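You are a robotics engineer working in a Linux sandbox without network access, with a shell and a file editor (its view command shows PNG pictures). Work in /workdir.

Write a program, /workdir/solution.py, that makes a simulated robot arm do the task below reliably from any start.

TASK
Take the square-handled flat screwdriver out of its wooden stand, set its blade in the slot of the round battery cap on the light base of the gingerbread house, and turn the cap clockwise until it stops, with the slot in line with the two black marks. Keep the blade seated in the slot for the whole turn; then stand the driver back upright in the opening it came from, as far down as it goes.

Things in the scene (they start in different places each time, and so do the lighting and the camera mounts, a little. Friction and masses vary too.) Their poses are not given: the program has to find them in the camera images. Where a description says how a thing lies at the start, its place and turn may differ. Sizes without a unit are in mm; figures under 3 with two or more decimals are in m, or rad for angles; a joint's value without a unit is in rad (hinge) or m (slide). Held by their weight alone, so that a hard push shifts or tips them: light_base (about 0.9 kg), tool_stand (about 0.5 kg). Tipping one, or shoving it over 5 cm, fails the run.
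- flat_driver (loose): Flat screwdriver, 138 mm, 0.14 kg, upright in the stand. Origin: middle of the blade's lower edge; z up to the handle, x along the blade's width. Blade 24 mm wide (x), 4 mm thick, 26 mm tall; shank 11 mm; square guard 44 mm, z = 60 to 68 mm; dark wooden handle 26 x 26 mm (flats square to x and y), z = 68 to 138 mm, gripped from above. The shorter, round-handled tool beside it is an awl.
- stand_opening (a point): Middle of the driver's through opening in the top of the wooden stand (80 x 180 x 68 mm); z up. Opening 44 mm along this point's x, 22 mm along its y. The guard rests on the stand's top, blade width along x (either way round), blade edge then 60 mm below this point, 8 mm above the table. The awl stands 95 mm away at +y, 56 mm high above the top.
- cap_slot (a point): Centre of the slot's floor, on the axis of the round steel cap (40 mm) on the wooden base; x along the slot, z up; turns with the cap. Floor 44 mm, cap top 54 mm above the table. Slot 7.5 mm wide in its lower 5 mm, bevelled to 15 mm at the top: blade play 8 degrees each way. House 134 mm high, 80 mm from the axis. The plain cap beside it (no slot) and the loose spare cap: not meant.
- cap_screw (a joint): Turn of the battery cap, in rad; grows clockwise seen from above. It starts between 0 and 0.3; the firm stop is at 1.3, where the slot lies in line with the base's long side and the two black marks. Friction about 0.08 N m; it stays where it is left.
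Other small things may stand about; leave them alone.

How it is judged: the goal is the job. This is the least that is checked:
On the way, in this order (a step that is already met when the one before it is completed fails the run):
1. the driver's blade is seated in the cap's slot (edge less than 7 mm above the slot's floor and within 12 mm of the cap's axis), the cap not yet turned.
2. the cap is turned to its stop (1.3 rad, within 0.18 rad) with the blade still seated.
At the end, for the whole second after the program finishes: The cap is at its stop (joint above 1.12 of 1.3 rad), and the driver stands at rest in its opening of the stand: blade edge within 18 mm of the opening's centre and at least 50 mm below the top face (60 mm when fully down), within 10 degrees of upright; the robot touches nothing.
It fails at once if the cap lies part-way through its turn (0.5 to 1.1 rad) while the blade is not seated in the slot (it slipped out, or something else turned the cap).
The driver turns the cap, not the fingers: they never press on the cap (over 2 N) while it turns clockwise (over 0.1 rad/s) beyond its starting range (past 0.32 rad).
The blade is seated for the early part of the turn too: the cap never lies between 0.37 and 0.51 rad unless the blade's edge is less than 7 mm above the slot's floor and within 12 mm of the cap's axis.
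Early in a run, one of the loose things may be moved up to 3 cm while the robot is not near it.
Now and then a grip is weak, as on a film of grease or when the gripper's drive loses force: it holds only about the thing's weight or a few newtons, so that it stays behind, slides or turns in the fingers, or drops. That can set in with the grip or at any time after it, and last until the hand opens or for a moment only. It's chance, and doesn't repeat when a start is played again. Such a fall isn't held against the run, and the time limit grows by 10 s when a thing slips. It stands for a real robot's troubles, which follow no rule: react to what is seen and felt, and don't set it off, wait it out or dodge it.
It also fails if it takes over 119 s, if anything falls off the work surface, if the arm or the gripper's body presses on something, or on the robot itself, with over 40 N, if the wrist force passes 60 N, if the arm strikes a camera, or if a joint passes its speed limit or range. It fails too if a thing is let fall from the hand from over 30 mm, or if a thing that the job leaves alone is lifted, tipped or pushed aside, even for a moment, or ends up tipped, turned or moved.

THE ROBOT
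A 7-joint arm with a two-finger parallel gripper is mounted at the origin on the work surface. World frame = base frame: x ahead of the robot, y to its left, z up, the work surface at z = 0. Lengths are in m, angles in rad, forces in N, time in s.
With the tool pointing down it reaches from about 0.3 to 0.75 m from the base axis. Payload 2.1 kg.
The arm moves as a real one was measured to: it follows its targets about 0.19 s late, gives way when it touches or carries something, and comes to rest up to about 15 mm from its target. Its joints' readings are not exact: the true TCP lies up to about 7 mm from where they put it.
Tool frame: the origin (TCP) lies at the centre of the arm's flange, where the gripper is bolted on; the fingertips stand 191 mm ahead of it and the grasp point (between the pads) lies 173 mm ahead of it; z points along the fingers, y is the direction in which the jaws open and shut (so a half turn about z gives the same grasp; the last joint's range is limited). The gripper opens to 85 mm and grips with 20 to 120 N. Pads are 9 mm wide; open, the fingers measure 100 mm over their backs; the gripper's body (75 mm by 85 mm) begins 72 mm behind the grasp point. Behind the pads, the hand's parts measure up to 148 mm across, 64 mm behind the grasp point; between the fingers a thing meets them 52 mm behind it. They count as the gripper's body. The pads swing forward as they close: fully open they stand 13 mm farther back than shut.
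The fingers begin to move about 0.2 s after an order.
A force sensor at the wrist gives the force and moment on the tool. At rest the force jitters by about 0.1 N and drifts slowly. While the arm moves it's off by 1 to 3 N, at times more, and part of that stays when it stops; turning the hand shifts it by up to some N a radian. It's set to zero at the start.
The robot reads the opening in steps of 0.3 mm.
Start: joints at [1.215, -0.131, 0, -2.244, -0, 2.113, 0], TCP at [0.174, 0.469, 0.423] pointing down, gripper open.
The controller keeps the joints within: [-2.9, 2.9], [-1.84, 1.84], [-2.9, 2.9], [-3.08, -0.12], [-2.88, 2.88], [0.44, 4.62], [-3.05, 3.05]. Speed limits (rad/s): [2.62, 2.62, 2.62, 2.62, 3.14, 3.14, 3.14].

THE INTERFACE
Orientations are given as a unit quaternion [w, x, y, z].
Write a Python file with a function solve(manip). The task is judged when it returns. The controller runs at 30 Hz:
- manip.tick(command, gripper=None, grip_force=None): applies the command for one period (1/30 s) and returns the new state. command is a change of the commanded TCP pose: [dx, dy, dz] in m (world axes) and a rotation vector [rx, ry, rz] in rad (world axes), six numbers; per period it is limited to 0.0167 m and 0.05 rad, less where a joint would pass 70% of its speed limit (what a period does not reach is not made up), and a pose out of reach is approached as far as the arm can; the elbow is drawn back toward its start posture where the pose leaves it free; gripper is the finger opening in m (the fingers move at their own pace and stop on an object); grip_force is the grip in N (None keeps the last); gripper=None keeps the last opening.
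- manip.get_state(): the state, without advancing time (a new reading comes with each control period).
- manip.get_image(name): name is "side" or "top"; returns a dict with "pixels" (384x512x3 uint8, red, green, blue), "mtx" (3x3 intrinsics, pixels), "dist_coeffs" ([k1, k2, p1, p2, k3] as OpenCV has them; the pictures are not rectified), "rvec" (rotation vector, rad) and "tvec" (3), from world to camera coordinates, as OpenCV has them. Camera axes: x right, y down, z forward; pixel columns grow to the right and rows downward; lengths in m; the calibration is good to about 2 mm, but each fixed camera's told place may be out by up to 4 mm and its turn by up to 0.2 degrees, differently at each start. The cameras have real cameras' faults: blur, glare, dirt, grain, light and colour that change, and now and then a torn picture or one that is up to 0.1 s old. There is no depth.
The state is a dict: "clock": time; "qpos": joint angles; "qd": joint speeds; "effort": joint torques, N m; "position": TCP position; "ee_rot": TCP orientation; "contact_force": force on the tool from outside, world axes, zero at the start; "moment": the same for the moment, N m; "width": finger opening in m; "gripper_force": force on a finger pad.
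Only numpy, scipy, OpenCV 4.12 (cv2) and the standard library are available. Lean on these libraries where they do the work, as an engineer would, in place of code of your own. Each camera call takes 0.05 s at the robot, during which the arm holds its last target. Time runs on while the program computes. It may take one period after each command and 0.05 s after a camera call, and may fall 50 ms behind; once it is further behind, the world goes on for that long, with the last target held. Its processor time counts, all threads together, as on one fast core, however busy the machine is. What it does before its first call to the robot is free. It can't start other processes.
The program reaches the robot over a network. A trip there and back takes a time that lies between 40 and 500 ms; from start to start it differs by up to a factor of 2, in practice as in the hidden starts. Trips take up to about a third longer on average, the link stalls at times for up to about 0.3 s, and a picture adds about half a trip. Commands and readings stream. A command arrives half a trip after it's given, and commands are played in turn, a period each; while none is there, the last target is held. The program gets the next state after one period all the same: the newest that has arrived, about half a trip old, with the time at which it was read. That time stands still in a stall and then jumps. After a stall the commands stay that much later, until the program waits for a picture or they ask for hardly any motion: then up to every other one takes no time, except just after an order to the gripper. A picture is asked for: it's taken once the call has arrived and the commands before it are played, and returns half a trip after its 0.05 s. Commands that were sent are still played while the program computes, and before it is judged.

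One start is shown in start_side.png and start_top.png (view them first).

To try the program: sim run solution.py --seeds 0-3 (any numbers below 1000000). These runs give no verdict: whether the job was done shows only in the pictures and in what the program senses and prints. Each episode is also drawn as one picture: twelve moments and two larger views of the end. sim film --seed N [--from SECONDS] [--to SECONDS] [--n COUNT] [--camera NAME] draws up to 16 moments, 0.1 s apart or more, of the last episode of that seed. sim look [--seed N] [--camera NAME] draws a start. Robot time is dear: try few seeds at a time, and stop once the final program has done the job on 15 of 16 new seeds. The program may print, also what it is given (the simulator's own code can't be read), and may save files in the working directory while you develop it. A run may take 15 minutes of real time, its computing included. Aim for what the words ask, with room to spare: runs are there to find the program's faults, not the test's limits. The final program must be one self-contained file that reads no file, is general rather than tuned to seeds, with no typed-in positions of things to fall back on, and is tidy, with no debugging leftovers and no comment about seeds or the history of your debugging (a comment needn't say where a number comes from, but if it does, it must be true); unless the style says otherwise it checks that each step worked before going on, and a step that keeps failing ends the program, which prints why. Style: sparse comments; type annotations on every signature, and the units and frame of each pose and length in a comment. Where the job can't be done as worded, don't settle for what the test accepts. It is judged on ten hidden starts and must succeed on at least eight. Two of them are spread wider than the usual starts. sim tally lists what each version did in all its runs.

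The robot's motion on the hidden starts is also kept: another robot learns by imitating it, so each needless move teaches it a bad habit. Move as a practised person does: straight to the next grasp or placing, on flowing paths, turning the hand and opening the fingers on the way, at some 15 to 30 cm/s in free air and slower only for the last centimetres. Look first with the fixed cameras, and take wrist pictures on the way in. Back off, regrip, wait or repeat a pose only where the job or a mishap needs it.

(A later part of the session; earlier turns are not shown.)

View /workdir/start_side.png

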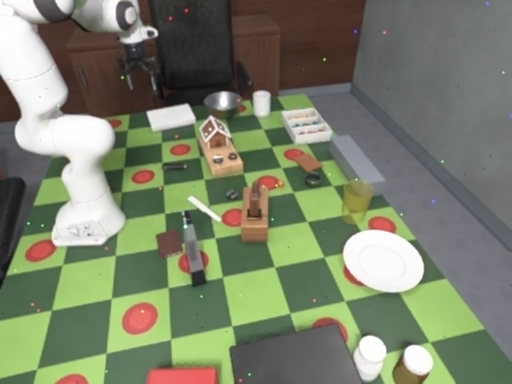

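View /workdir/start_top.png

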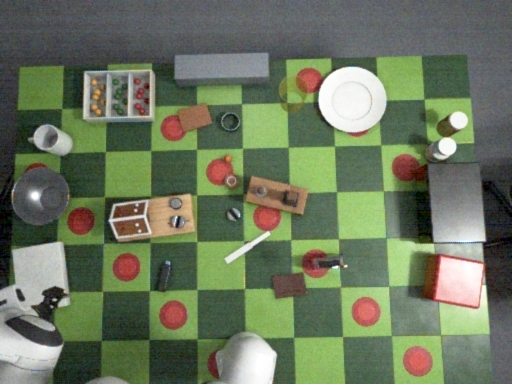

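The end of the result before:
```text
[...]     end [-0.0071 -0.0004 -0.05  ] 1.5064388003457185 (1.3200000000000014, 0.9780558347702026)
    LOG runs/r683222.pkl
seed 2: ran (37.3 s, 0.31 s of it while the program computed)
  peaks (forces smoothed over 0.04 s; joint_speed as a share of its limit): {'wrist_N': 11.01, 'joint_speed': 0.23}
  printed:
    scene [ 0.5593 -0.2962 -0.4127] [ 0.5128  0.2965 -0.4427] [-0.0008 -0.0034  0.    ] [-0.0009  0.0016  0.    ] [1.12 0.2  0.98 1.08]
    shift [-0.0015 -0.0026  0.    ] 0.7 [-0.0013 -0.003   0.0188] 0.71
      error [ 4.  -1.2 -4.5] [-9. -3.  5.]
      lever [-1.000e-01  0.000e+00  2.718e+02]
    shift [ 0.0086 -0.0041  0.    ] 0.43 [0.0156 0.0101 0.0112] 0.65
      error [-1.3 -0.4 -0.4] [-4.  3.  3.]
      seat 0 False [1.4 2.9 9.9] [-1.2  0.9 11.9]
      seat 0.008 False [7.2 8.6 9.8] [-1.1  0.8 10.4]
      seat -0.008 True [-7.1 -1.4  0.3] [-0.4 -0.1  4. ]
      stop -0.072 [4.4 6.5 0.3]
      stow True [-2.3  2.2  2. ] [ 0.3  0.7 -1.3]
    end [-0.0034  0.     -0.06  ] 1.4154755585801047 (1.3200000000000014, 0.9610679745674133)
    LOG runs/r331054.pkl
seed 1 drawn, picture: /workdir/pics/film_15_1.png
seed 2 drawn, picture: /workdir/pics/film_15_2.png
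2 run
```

View /workdir/pics/film_15_1.png

```bash
cd /workdir; cat > dev/show.py <<'E'
import pickle,sys,numpy as np,cv2
from scipy.spatial.transform import Rotation as Ro
np.set_printoptions(precision=1,suppress=True,linewidth=220,floatmode='fixed')
log,shots=pickle.load(open(f'runs/s{sys.argv[1]}.pkl','rb'));n=int(sys.argv[2]);tags=sys.argv[3:]
sh={k:c for c,i,s,k in shots}
for i,s in enumerate(log):
    if tags and s['tag'] not in tags:continue
    if i in sh:print('--',sh[i])
    if i%n==0:
        R=Ro.from_quat(s['ee_rot'],scalar_first=True);p=s['position']+R.apply(s['lever']);D=R*Ro.from_quat(s['mount']);c=Ro.from_quat(s['refq'])
        yaw=lambda r:np.arctan2(*r.apply([1,0,0])[1::-1])
        print(i,f"{s['clock']:.2f}",s['tag'],s['ref']*1e3,f'{yaw(c):.3f}','m',p*1e3,f'{yaw(D):.3f}',D.apply([0,0,1])[:2]*1e3,'F',s['contact_force'],'M',s['moment']*100,f"{s['width']*1e3:.1f} {s['gripper_force']:.0f}")
E
python dev/show.py 1 6
```

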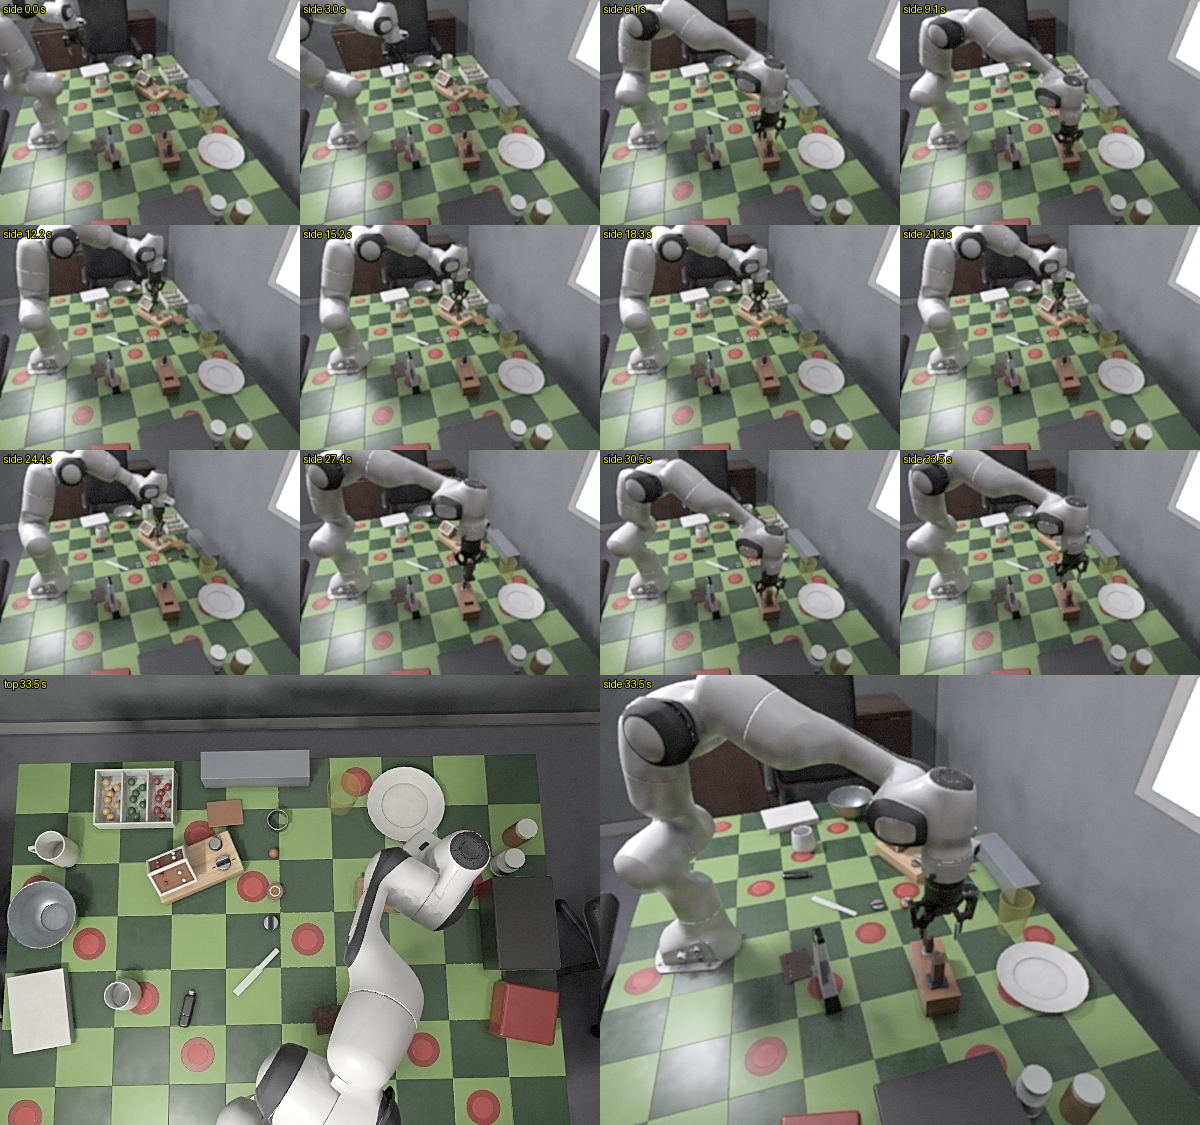

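```text
-- side
0 1.21 fetch [174.4 469.2 152.4] -0.356 m [174.4 469.2 152.4] -0.356 [-0.6 -1.5] F [ 0.0  0.0 -0.1] M [ 0.6 -0.0  0.2] 85.3 0
6 1.46 fetch [177.7 461.7 152.1] -0.354 m [174.4 469.3 152.4] -0.356 [-0.6 -1.5] F [0.0 0.1 0.1] M [ 0.2 -0.1  0.3] 85.3 0
12 1.65 fetch [193.3 426.0 150.8] -0.343 m [174.4 469.3 152.4] -0.356 [-0.6 -1.5] F [-0.0  0.1  0.1] M [ 0.2 -0.3 -0.1] 85.3 0
18 1.88 fetch [215.5 375.2 149.0] -0.327 m [174.5 469.2 152.4] -0.356 [-0.5 -1.5] F [-0.1  0.2  0.0] M [1.1 1.2 0.4] 75.6 0
24 2.05 fetch [238.0 324.0 147.1] -0.312 m [178.4 464.1 150.9] -0.355 [1.8 1.5] F [-0.8  1.4  0.3] M [10.9  4.7 -0.7] 62.0 0
30 2.27 fetch [260.4 272.7 145.2] -0.296 m [199.1 429.0 147.1] -0.345 [ 6.8 10.9] F [1.2 1.1 0.9] M [8.6 1.4 0.2] 62.0 0
36 2.44 fetch [282.8 221.4 143.4] -0.281 m [223.3 383.7 146.4] -0.337 [ 7.9 12.5] F [-0.6 -0.9  0.2] M [ 2.0 -3.5  0.2] 62.0 0
42 2.65 fetch [305.2 170.1 141.5] -0.265 m [248.6 328.5 146.0] -0.322 [5.7 6.7] F [0.8 0.6 1.3] M [ 0.6 -2.8 -0.1] 62.0 0
48 2.87 fetch [327.7 118.9 139.6] -0.250 m [271.2 270.4 144.2] -0.304 [6.4 6.8] F [ 0.5  1.3 -0.4] M [-0.5 -1.7 -0.4] 62.0 0
54 3.04 fetch [350.1  67.6 137.8] -0.234 m [289.7 224.2 142.8] -0.290 [6.7 5.6] F [-0.2 -1.3 -0.7] M [-0.7 -1.6  0.4] 62.0 0
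60 3.27 fetch [372.5  16.3 135.9] -0.218 m [313.7 165.8 141.0] -0.272 [5.0 1.5] F [ 0.5  0.7 -1.2] M [-1.6 -2.4  0.3] 62.0 0
66 3.48 fetch [395.0 -35.0 134.0] -0.203 m [335.2 113.7 139.7] -0.257 [ 2.2 -3.6] F [ 0.9 -0.0  0.3] M [-3.4 -8.5 -0.4] 62.0 0
72 3.62 fetch [417.4 -86.3 132.2] -0.187 m [345.9  81.2 137.7] -0.244 [ 3.5 -3.2] F [ 0.4 -0.1 -1.7] M [-0.6  0.5 -0.2] 62.0 0
78 3.87 fetch [ 439.8 -137.5  130.3] -0.172 m [371.9  21.0 137.1] -0.224 [ -2.6 -10.3] F [-0.6  0.2 -1.4] M [-3.6 -0.8  0.8] 62.0 0
84 4.08 fetch [ 462.3 -188.8  128.4] -0.156 m [396.2 -32.2 135.5] -0.208 [-10.6 -12.1] F [-0.2  0.9  0.1] M [-4.4  0.3  0.3] 62.0 0
90 4.28 fetch [ 484.7 -240.1  126.6] -0.141 m [417.5 -85.0 133.8] -0.190 [-13.7  -6.0] F [ 1.7  0.4 -0.1] M [-3.6  1.5 -0.2] 62.0 0
96 4.47 fetch [ 506.9 -291.0  124.5] -0.125 m [ 438.4 -134.3  132.8] -0.175 [-15.7 -10.5] F [0.3 0.5 0.5] M [-4.5  1.0  0.1] 62.0 0
102 4.67 fetch [ 523.5 -328.7  115.2] -0.114 m [ 458.6 -181.7  132.4] -0.162 [-18.1 -13.8] F [ 1.3 -1.1 -1.1] M [-4.3  1.4  0.1] 62.0 0
108 4.86 fetch [ 527.5 -338.0   93.9] -0.111 m [ 481.0 -231.6  132.7] -0.149 [-25.9  -8.4] F [0.8 1.4 0.4] M [-3.1  0.5 -0.4] 62.0 0
114 5.07 fetch [ 527.5 -338.1   83.5] -0.111 m [ 502.4 -286.4  132.1] -0.134 [-22.9   1.6] F [-1.0 -0.6  0.6] M [-6.9  2.5 -0.9] 62.0 0
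-- side
120 6.02 fetch [ 527.7 -338.9   76.8] -0.111 m [ 527.7 -339.2   77.2] -0.111 [6.4 4.6] F [-0.0  0.3  0.0] M [-3.2 -1.1  0.4] 62.0 0
126 6.21 fetch [ 527.6 -338.6   72.2] -0.111 m [ 528.1 -339.0   77.7] -0.111 [5.3 4.3] F [0.0 0.3 0.2] M [-1.9 -1.6 -0.3] 62.0 0
132 6.42 fetch [ 527.5 -338.1   54.5] -0.111 m [ 528.3 -338.8   77.7] -0.111 [5.1 4.1] F [-0.0  0.3  0.1] M [-4.0 -1.0 -0.5] 62.0 0
138 6.60 fetch [ 527.5 -338.1   30.8] -0.111 m [ 529.2 -337.5   77.9] -0.110 [2.4 0.4] F [ 0.2  0.3 -0.2] M [-3.0 -1.1  0.3] 62.0 0
144 6.81 fetch [ 527.5 -338.1   12.7] -0.111 m [ 530.7 -337.3   76.0] -0.110 [-1.2 -0.8] F [ 0.2  0.4 -0.3] M [-3.5 -2.2  0.6] 62.0 0
150 7.02 fetch [ 527.5 -338.1    8.1] -0.111 m [ 531.5 -336.2   62.6] -0.110 [-7.1 -1.4] F [-0.1  0.0  0.4] M [-3.2 -0.6  0.4] 62.0 0
156 7.22 fetch [ 527.5 -338.1    8.0] -0.111 m [ 531.1 -335.7   36.7] -0.109 [-6.4 -1.0] F [-0.3 -0.5 -1.4] M [-2.3 -0.6 -0.2] 62.0 0
162 7.40 fetch [ 527.5 -338.1    8.0] -0.111 m [ 530.6 -335.4   17.3] -0.109 [-3.6 -2.5] F [-0.1 -0.5 -0.5] M [-3.0 -0.1 -0.2] 62.0 0
168 7.62 fetch [ 527.5 -338.1    8.0] -0.111 m [ 529.7 -335.9    9.3] -0.107 [-0.2 -2.9] F [0.0 0.2 0.1] M [-2.8 -1.2 -0.8] 62.0 0
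-- side
174 8.49 seat [ 527.3 -340.0    7.7] -0.111 m [ 529.9 -338.3    8.0] -0.110 [-0.7  0.1] F [ 0.5  0.2 -0.6] M [-7.8 -6.6 -0.7] 24.2 78
180 8.68 seat [ 527.3 -340.0   23.7] -0.111 m [ 529.9 -338.3    8.0] -0.110 [-0.6  0.2] F [ 0.4  0.1 -0.6] M [-8.6 -8.5  0.4] 24.2 78
186 8.87 seat [ 527.3 -340.0   54.0] -0.111 m [ 529.9 -338.3    8.1] -0.110 [-0.4  0.4] F [ 0.1  0.1 -1.2] M [-3.5 -1.0 -0.3] 24.2 78
192 9.06 seat [ 527.3 -340.0   88.0] -0.111 m [ 530.7 -338.4    9.7] -0.110 [-2.2  1.5] F [ 0.8 -0.0 -2.3] M [-1.6 -0.0  0.3] 24.2 78
198 9.29 seat [ 527.7 -337.8  131.6] -0.111 m [ 531.0 -338.0   27.0] -0.109 [-1.0  0.2] F [ 0.9  1.1 -2.5] M [-1.0  1.6 -0.3] 24.2 78
204 9.48 seat [ 532.0 -312.5  161.2] -0.108 m [ 532.4 -338.0   59.1] -0.108 [-0.9 -2.2] F [-0.0  0.7 -2.3] M [-3.5 -2.3 -0.7] 24.2 78
210 9.61 seat [ 540.8 -261.1  165.0] -0.101 m [ 532.6 -337.9   82.6] -0.108 [-1.8 -3.0] F [-0.5  0.7 -1.7] M [-3.3 -1.3 -0.0] 24.2 78
216 9.88 seat [ 550.3 -205.9  165.0] -0.094 m [ 532.7 -333.1  140.1] -0.108 [-2.1 -4.8] F [ 0.3 -1.4 -0.6] M [-14.7   2.2   0.2] 24.2 78
222 10.07 seat [ 559.7 -150.7  165.0] -0.087 m [ 538.4 -312.5  168.0] -0.106 [-9.0 -5.0] F [ 1.2  0.2 -0.3] M [-3.0  2.2 -0.0] 24.2 78
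228 10.27 seat [569.2 -95.5 165.0] -0.081 m [ 547.3 -273.1  173.2] -0.102 [-6.7 -7.5] F [ 1.5 -2.0  0.8] M [-14.3  -0.5  -0.7] 24.2 78
234 10.48 seat [578.6 -40.3 165.0] -0.074 m [ 557.8 -210.5  168.7] -0.092 [  1.9 -10.3] F [ 2.2 -0.9 -1.8] M [-3.6 -3.7  0.1] 24.2 78
240 10.67 seat [588.1  14.9 165.0] -0.067 m [ 566.0 -157.0  168.2] -0.084 [ 2.1 -9.7] F [-0.6  0.2 -1.6] M [-3.1 -3.1 -0.4] 24.2 78
246 10.88 seat [597.5  70.1 165.0] -0.060 m [573.7 -96.8 169.4] -0.077 [ 1.3 -9.5] F [-1.0 -0.0 -2.1] M [-4.4 -1.0 -0.0] 24.2 78
252 11.07 seat [606.8 124.2 164.2] -0.053 m [579.8 -44.2 169.6] -0.070 [ 2.0 -8.8] F [-1.7  0.4  0.7] M [-4.4 -4.4 -0.6] 24.2 78
258 11.28 seat [612.8 159.4 149.8] -0.049 m [586.6  13.1 170.3] -0.063 [-1.2 -8.1] F [ 0.2  1.9 -1.0] M [-3.1  0.3 -0.2] 24.2 78
264 11.48 seat [613.9 165.7 114.9] -0.048 m [595.8  67.9 170.6] -0.056 [-5.6 -9.1] F [ 0.0  0.6 -2.6] M [-4.0 -0.8 -0.4] 24.2 78
270 11.66 seat [613.9 165.7  84.8] -0.048 m [602.7 115.1 170.3] -0.050 [-5.1 -9.8] F [-0.7 -0.8 -1.5] M [-0.7 -1.2 -0.8] 24.2 78
276 11.88 seat [613.9 165.7  70.9] -0.048 m [609.0 161.6 160.0] -0.044 [-2.3 -8.7] F [-0.8  2.4  1.2] M [11.9 -0.2  0.4] 24.2 78
282 12.09 seat [613.9 165.7  68.0] -0.048 m [615.2 173.2 127.2] -0.045 [ -3.4 -10.0] F [ 1.8  1.3 -3.1] M [ 4.7 -4.0  0.1] 24.2 78
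-- side
288 12.94 seat [617.0 168.0  69.8] -0.048 m [616.8 168.1  69.9] -0.051 [ 1.9 -5.0] F [ 0.3  0.4 -1.3] M [-2.6 -2.4 -0.1] 24.2 78
294 13.21 seat [621.6 164.5  67.4] -0.048 m [616.8 167.8  69.9] -0.051 [ 1.8 -4.9] F [ 0.1  0.3 -1.2] M [-2.5 -2.3 -0.4] 24.2 78
300 13.43 seat [627.5 160.1  64.3] -0.048 m [616.9 167.7  69.9] -0.051 [ 1.7 -4.7] F [ 0.2  0.2 -1.5] M [-1.6 -2.2 -0.1] 24.2 78
306 13.62 seat [633.5 155.7  61.2] -0.048 m [617.4 166.6  69.8] -0.052 [ 0.9 -3.3] F [ 0.0  0.3 -1.6] M [ 0.3 -1.2 -0.1] 24.2 78
312 13.81 seat [637.5 152.7  56.5] -0.048 m [620.1 162.0  69.8] -0.051 [-1.1 -1.0] F [ 0.7 -0.4 -1.8] M [-3.1 -1.5 -0.6] 24.2 78
318 13.96 seat [637.7 152.6  48.7] -0.048 m [623.9 158.3  68.8] -0.050 [-2.7  0.2] F [-0.1  0.9 -1.2] M [-1.6 -0.7 -0.5] 24.2 78
324 14.20 seat [637.7 152.6  44.1] -0.048 m [631.0 152.3  65.2] -0.049 [-3.6  2.1] F [ 0.6  0.2 -0.6] M [-1.0 -1.0 -0.8] 24.2 78
330 14.37 seat [637.7 152.6  44.0] -0.048 m [635.0 148.7  61.7] -0.049 [-2.4  2.4] F [ 0.1  0.0 -1.0] M [-3.9 -2.5 -0.4] 24.2 78
336 14.62 seat [637.7 152.6  44.0] -0.048 m [637.5 148.5  54.4] -0.048 [-3.6  2.2] F [0.7 0.6 0.7] M [-3.2 -9.2  0.2] 24.2 78
342 14.82 seat [637.7 152.6  44.0] -0.048 m [638.3 149.1  54.3] -0.048 [-6.0  3.2] F [-0.8 -0.2  4.4] M [-19.9  37.2  -1.1] 24.2 79
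348 14.99 seat [637.7 152.6  44.0] -0.048 m [638.1 149.1  54.1] -0.048 [-5.7  3.7] F [-0.6  0.1  7.5] M [-17.8  30.2  -1.0] 24.2 79
354 15.22 seat [637.7 152.6  44.0] -0.048 m [638.1 149.1  54.0] -0.048 [-5.6  3.9] F [-0.8  0.0  9.0] M [-19.1  33.1  -0.6] 24.2 79
360 15.41 seat [637.7 152.6  44.0] -0.048 m [638.1 149.1  54.0] -0.048 [-5.5  3.9] F [-0.9 -0.1 10.1] M [-21.2  41.7  -1.1] 24.2 79
366 15.59 seat [637.7 152.6  44.0] -0.048 m [638.0 149.1  53.9] -0.048 [-5.5  3.9] F [-1.1 -0.1 11.0] M [-24.0  49.0  -1.5] 24.2 80
372 15.79 seat [637.7 152.6  44.3] -0.048 m [638.0 149.2  53.9] -0.048 [-5.5  3.9] F [-1.3 -0.2 11.9] M [-26.9  56.5  -1.1] 24.2 80
378 16.02 seat [637.7 152.9  54.0] -0.048 m [638.0 149.2  53.9] -0.048 [-5.4  3.9] F [-1.3 -0.2 11.8] M [-25.9  56.2  -1.6] 24.2 80
384 16.21 seat [638.0 158.5  58.4] -0.048 m [638.0 149.2  53.9] -0.048 [-5.4  3.9] F [-1.4 -0.2 11.8] M [-26.0  55.5  -1.2] 24.2 80
390 16.41 seat [638.1 160.6  52.7] -0.048 m [638.2 149.2  54.2] -0.048 [-6.0  3.8] F [-0.9 -0.1  5.5] M [-19.0  37.6  -0.6] 24.2 80
396 16.62 seat [638.1 160.6  45.4] -0.048 m [638.6 149.7  55.0] -0.048 [-6.8  2.8] F [ 0.2  0.0 -1.6] M [-3.3 -1.1 -0.0] 24.2 78
402 16.79 seat [638.1 160.6  44.0] -0.048 m [639.1 153.6  58.3] -0.045 [-6.4  1.7] F [ 0.1  0.2 -1.4] M [-2.5  0.6  0.1] 24.2 78
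408 16.94 seat [638.1 160.6  44.0] -0.048 m [639.2 157.6  59.1] -0.042 [-8.0  1.1] F [ 0.5  0.4 -0.6] M [ 1.7 -1.4 -0.2] 24.2 78
414 17.14 seat [638.1 160.6  44.0] -0.048 m [637.7 158.2  53.7] -0.043 [-2.5  2.7] F [ 0.1  0.7 -1.5] M [-0.4 -1.1 -0.1] 24.2 78
420 17.41 seat [638.1 160.6  44.0] -0.048 m [637.4 160.0  45.7] -0.044 [-0.2 -0.3] F [ 0.2  0.6 -1.4] M [32.3 -6.6 -1.4] 24.2 78
426 17.62 turn [638.0 160.6  44.0] -0.055 m [637.1 160.1  44.3] -0.044 [ 0.4 -0.5] F [-0.4  1.0  4.4] M [21.5 19.2 -0.8] 24.2 79
432 17.82 turn [638.0 160.5  44.0] -0.124 m [637.1 160.1  44.3] -0.045 [ 0.4 -0.4] F [-0.3  1.0  4.1] M [20.2 18.1 -0.8] 24.2 79
438 18.01 turn [637.8 160.5  44.0] -0.258 m [637.1 160.1  44.2] -0.045 [ 0.4 -0.3] F [-0.3  1.0  4.4] M [19.9 18.3 -1.0] 24.2 79
444 18.17 turn [637.7 160.4  44.0] -0.403 m [637.1 160.1  44.2] -0.047 [ 0.5 -0.7] F [-0.4  1.0  4.8] M [21.4 14.9  0.7] 24.2 79
450 18.40 turn [637.5 160.3  44.0] -0.550 m [637.4 159.9  44.2] -0.108 [-0.1 -1.2] F [0.9 0.6 4.0] M [23.8 -2.6  1.3] 24.2 79
456 18.61 turn [637.4 160.2  44.0] -0.698 m [637.9 161.0  44.3] -0.232 [-2.0 -2.8] F [0.7 2.0 3.2] M [ 45.2 -20.9   1.3] 24.2 79
462 18.81 turn [637.2 160.2  44.0] -0.845 m [638.3 161.9  44.2] -0.369 [-3.9 -3.2] F [0.9 1.5 2.9] M [ 53.2 -29.6  10.6] 24.2 79
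468 18.98 turn [637.1 160.1  44.0] -0.990 m [638.9 162.6  44.2] -0.496 [-5.9 -4.3] F [0.3 2.4 2.7] M [ 65.2 -39.6  10.8] 24.2 79
474 19.22 turn [636.9 160.0  44.0] -1.125 m [639.1 163.1  44.2] -0.658 [-6.9 -4.9] F [0.9 1.6 3.1] M [ 67.0 -32.0  10.4] 24.2 79
480 19.41 turn [636.9 160.0  44.0] -1.213 m [639.0 163.0  44.2] -0.797 [-6.9 -4.9] F [0.8 1.0 2.6] M [ 69.4 -32.4  10.4] 24.2 79
486 19.61 turn [636.9 160.0  44.0] -1.260 m [638.9 162.9  44.2] -0.942 [-6.9 -4.5] F [0.1 1.4 2.6] M [ 69.3 -34.4  10.6] 24.2 79
492 19.82 turn [636.9 160.0  44.0] -1.285 m [638.9 162.6  44.2] -1.089 [-7.1 -3.9] F [1.5 1.1 2.8] M [ 68.3 -36.0   9.6] 24.2 79
498 20.02 turn [636.9 160.0  44.0] -1.289 m [639.0 162.3  44.2] -1.184 [-7.3 -3.1] F [0.2 1.7 2.1] M [ 68.0 -38.8   8.7] 24.2 79
504 20.22 turn [636.9 160.0  44.0] -1.289 m [639.0 162.2  44.1] -1.238 [-7.3 -3.1] F [0.2 2.0 2.7] M [ 60.8 -42.9   8.8] 24.2 79
510 20.43 turn [636.9 160.0  44.0] -1.289 m [639.1 162.2  44.2] -1.269 [-7.6 -3.1] F [1.1 1.4 1.9] M [ 46.8 -50.8   9.0] 24.2 79
516 20.62 turn [636.9 160.0  44.0] -1.289 m [639.1 162.2  44.2] -1.278 [-7.7 -3.2] F [0.8 0.5 2.1] M [ 39.4 -54.4   8.9] 24.2 79
522 20.81 turn [636.9 160.0  44.0] -1.289 m [639.2 162.2  44.2] -1.281 [-7.8 -3.2] F [0.7 0.7 2.3] M [ 42.1 -54.6   8.8] 24.2 79
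528 20.98 turn [636.9 160.0  44.0] -1.289 m [639.2 162.2  44.2] -1.282 [-7.8 -3.2] F [0.7 1.1 2.2] M [ 54.4 -51.2   8.4] 24.2 79
534 21.23 turn [636.9 160.0  44.0] -1.291 m [639.2 162.2  44.1] -1.283 [-7.6 -4.2] F [0.5 0.7 3.0] M [ 44.3 -45.4   7.8] 24.2 79
540 21.37 turn [636.9 160.0  44.0] -1.301 m [639.3 162.2  44.1] -1.284 [-7.4 -5.7] F [0.4 0.7 4.7] M [ 37.5 -33.8   8.1] 24.2 79
546 21.62 turn [636.9 160.0  44.0] -1.315 m [639.3 162.3  44.0] -1.285 [-7.3 -6.5] F [0.1 0.7 5.4] M [ 34.5 -28.0   8.4] 24.2 79
552 21.82 turn [636.9 160.0  44.0] -1.330 m [639.3 162.3  44.1] -1.287 [-7.3 -6.6] F [0.2 0.8 5.7] M [ 34.3 -29.1   8.1] 24.2 79
558 21.98 turn [636.9 160.0  44.0] -1.344 m [639.4 162.3  44.1] -1.293 [-7.4 -6.6] F [-0.1  0.6  5.3] M [ 34.3 -30.1   8.0] 24.2 79
564 22.19 turn [636.9 160.0  44.0] -1.359 m [639.5 162.3  44.1] -1.307 [-7.6 -6.7] F [0.2 0.9 5.2] M [ 34.8 -31.1   8.8] 24.2 79
570 22.43 turn [636.9 160.0  44.0] -1.373 m [639.6 162.3  44.1] -1.323 [-7.9 -6.7] F [0.4 0.6 5.2] M [ 32.8 -33.9   9.0] 24.2 79
576 22.62 turn [636.9 160.0  44.0] -1.387 m [639.7 162.3  44.1] -1.337 [-8.2 -6.8] F [0.3 0.8 5.4] M [ 35.0 -35.6   8.7] 24.2 79
582 22.82 turn [636.9 160.0  44.0] -1.402 m [639.8 162.2  44.1] -1.351 [-8.4 -6.8] F [0.4 0.8 5.3] M [ 34.4 -37.4   8.3] 24.2 79
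588 22.98 turn [636.9 160.0  44.0] -1.416 m [639.9 162.2  44.1] -1.362 [-8.6 -6.8] F [0.5 0.9 5.4] M [ 33.6 -39.1   8.3] 24.2 79
594 23.22 turn [636.9 160.0  44.0] -1.431 m [640.0 162.2  44.1] -1.380 [-8.9 -6.9] F [0.7 0.8 5.2] M [ 34.5 -41.2   8.9] 24.2 79
600 23.41 turn [636.9 160.0  44.0] -1.445 m [640.1 162.2  44.1] -1.393 [-9.1 -6.9] F [0.2 0.8 5.3] M [ 33.8 -42.5  11.4] 24.2 79
606 23.57 turn [636.9 160.0  44.0] -1.460 m [640.2 162.2  44.1] -1.403 [-9.3 -6.7] F [0.1 0.9 5.0] M [ 32.6 -42.5  15.6] 24.2 79
612 23.82 stow [636.9 160.0  44.0] -1.461 m [640.2 162.1  44.1] -1.419 [-9.4 -6.4] F [0.1 0.4 5.2] M [ 26.7 -19.2  22.8] 24.2 79
618 23.97 stow [636.9 160.0  44.0] -1.403 m [640.2 162.0  44.1] -1.428 [-9.4 -6.2] F [-0.7  0.8  5.8] M [21.5  7.2 25.8] 24.2 80
624 24.21 stow [636.9 160.0  44.4] -1.276 m [640.2 162.0  44.1] -1.443 [-9.5 -5.8] F [-2.0  0.1  6.2] M [11.3 41.6 30.4] 24.2 80
630 24.41 stow [636.9 160.0  50.9] -1.188 m [640.3 162.0  44.3] -1.447 [-9.9 -5.7] F [-2.4  0.1  1.2] M [ 8.4 54.6 26.1] 24.2 79
636 24.62 stow [636.9 160.0  75.4] -1.174 m [640.3 162.1  44.4] -1.405 [-10.1  -4.7] F [-2.6  0.2 -0.4] M [ 4.2 50.9  5.2] 24.2 79
642 24.80 stow [636.7 158.9 122.8] -1.172 m [640.4 161.6  44.5] -1.314 [-10.0  -5.2] F [-0.4  0.3 -1.9] M [ 5.9 -1.8 -0.4] 24.2 79
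648 25.00 stow [632.6 139.2 158.6] -1.131 m [640.1 160.6  47.1] -1.220 [-9.3 -5.8] F [ 0.2 -0.6 -2.5] M [ 2.7 -1.8 -0.0] 24.2 78
654 25.22 stow [622.6  90.6 165.0] -1.027 m [637.1 160.1  68.0] -1.183 [ 1.0 -3.8] F [-0.0 -0.1 -2.3] M [ 3.9 -1.7  0.3] 24.2 78
660 25.43 stow [611.4  35.8 165.0] -0.907 m [636.9 159.8 115.5] -1.173 [ 3.5 -3.6] F [-1.6  0.7 -0.6] M [ 9.4 -4.1  0.5] 24.2 79
666 25.62 stow [600.1 -19.1 165.0] -0.785 m [635.4 145.7 160.7] -1.133 [-5.2 -6.0] F [ 0.0  1.1 -0.7] M [18.8  3.2  0.2] 24.2 78
672 25.81 stow [588.9 -73.9 165.0] -0.662 m [632.4 103.7 173.5] -1.053 [-9.9 -3.9] F [-0.9  1.4 -1.1] M [11.0 -5.2  0.4] 24.2 78
678 26.02 stow [ 577.6 -128.8  165.0] -0.539 m [620.3  38.4 168.7] -0.938 [1.2 3.2] F [-0.3 -0.5  0.0] M [ 0.1 -3.8  0.1] 24.2 78
684 26.18 stow [ 566.4 -183.6  165.0] -0.417 m [609.7 -10.1 166.5] -0.838 [3.1 6.4] F [ 0.2 -0.9 -1.8] M [ 1.1 -2.3  0.6] 24.2 78
690 26.43 stow [ 555.1 -238.5  165.0] -0.296 m [593.3 -76.4 167.4] -0.689 [3.2 9.3] F [-0.4 -0.1 -2.2] M [ 2.2 -2.4  0.1] 24.2 78
696 26.60 stow [ 544.0 -292.5  164.4] -0.179 m [ 581.2 -124.3  168.0] -0.581 [3.6 9.6] F [-0.6  1.1 -3.1] M [ 2.3  1.1 -0.1] 24.2 78
702 26.80 stow [ 536.5 -329.3  151.2] -0.101 m [ 567.3 -178.4  168.2] -0.458 [3.7 9.1] F [-1.5 -0.8 -0.8] M [ 0.2 -1.5 -0.6] 24.2 78
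708 27.02 stow [ 535.0 -336.6  117.1] -0.086 m [ 552.8 -236.5  168.6] -0.327 [-0.2 10.1] F [0.8 0.3 0.1] M [ 0.1 -0.3 -0.5] 24.2 78
714 27.22 stow [ 535.0 -336.6   87.5] -0.086 m [ 541.1 -289.4  168.2] -0.213 [-1.9 11.0] F [ 0.1 -0.5 -0.0] M [-10.2   1.3  -0.2] 24.2 78
720 27.38 stow [ 535.0 -336.6   72.6] -0.086 m [ 533.5 -322.5  163.4] -0.143 [-1.1  9.7] F [-0.0 -0.2  0.8] M [-14.1  -3.9  -0.4] 24.2 78
726 27.59 stow [ 535.0 -336.6   60.6] -0.086 m [ 530.9 -342.3  138.7] -0.099 [-0.1  8.2] F [ 0.7 -0.3 -0.6] M [-13.1   0.8  -0.5] 24.2 78
732 27.82 stow [ 535.0 -336.6   48.6] -0.086 m [ 534.4 -341.2   94.8] -0.086 [3.8 8.5] F [-0.9  0.3 -1.3] M [-0.2 -3.2 -0.5] 24.2 78
738 28.02 stow [ 535.0 -336.6   36.6] -0.086 m [ 534.3 -338.9   74.0] -0.082 [7.4 6.7] F [ 0.6  0.6 -1.7] M [-0.4 -3.3 -0.5] 24.2 78
744 28.19 stow [ 535.0 -336.6   24.6] -0.086 m [ 534.3 -339.3   66.0] -0.083 [4.9 6.3] F [-0.0  0.3 -1.5] M [-2.4 -2.2  0.2] 24.2 78
750 28.40 stow [ 535.0 -336.6   13.1] -0.086 m [ 534.2 -339.3   56.2] -0.084 [2.2 5.9] F [ 0.3 -0.2 -1.4] M [-1.7 -1.9 -0.4] 24.2 78
756 28.59 stow [ 535.0 -336.6    6.7] -0.086 m [ 534.1 -338.8   44.4] -0.084 [1.8 5.2] F [ 0.2 -0.0 -1.0] M [-1.7 -2.0 -0.7] 24.2 78
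762 28.82 stow [ 535.0 -336.6    5.9] -0.086 m [ 534.1 -338.5   29.9] -0.084 [1.7 4.5] F [ 0.2  0.7 -1.6] M [-1.8 -1.7 -0.1] 24.2 78
768 28.96 stow [ 535.0 -336.6    5.9] -0.086 m [ 534.1 -338.4   22.0] -0.084 [1.5 4.1] F [ 0.2 -0.3 -1.2] M [-1.8 -1.3 -1.2] 24.2 78
774 29.22 stow [ 535.0 -336.6    5.9] -0.086 m [ 533.9 -338.1    9.8] -0.084 [2.1 2.7] F [-0.6  0.5 -2.2] M [-2.4 -1.6  0.1] 24.2 78
780 29.34 stow [ 535.0 -336.6    5.9] -0.086 m [ 534.2 -338.2    8.2] -0.084 [1.3 2.4] F [-0.6  0.3  1.2] M [ 5.8 12.3  0.1] 24.2 79
786 29.62 stow [ 535.0 -336.6    6.0] -0.086 m [ 534.7 -338.0    8.2] -0.085 [-0.7  0.7] F [ 0.0  0.2 -0.1] M [-5.0  4.1 -0.9] 24.2 79
792 29.82 stow [ 535.0 -336.6   11.8] -0.086 m [ 535.0 -337.9    8.1] -0.085 [-1.9 -0.6] F [-0.5  0.4  1.5] M [-2.0 16.1 -1.7] 24.2 79
798 30.00 stow [ 535.0 -336.6   39.7] -0.086 m [ 535.2 -337.3    7.9] -0.085 [-2.3 -1.8] F [ 0.3  0.3 -0.1] M [-3.4  0.8 -0.7] 43.9 0
804 30.23 stow [ 535.0 -336.6   78.3] -0.086 m [ 535.4 -336.9    7.8] -0.085 [-2.3 -2.2] F [0.2 0.2 0.2] M [-3.0 -1.5 -0.4] 62.0 0
810 30.37 stow [ 535.0 -336.6  102.3] -0.086 m [ 535.4 -336.9    7.8] -0.085 [-2.3 -2.2] F [ 0.3  0.3 -0.1] M [-3.4  0.2 -0.2] 62.0 0
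816 30.61 stow [ 535.0 -336.6  105.9] -0.086 m [ 536.2 -336.9   24.1] -0.084 [-1.4 -3.3] F [0.7 0.3 0.0] M [-3.9 -0.1 -0.9] 62.0 0
```

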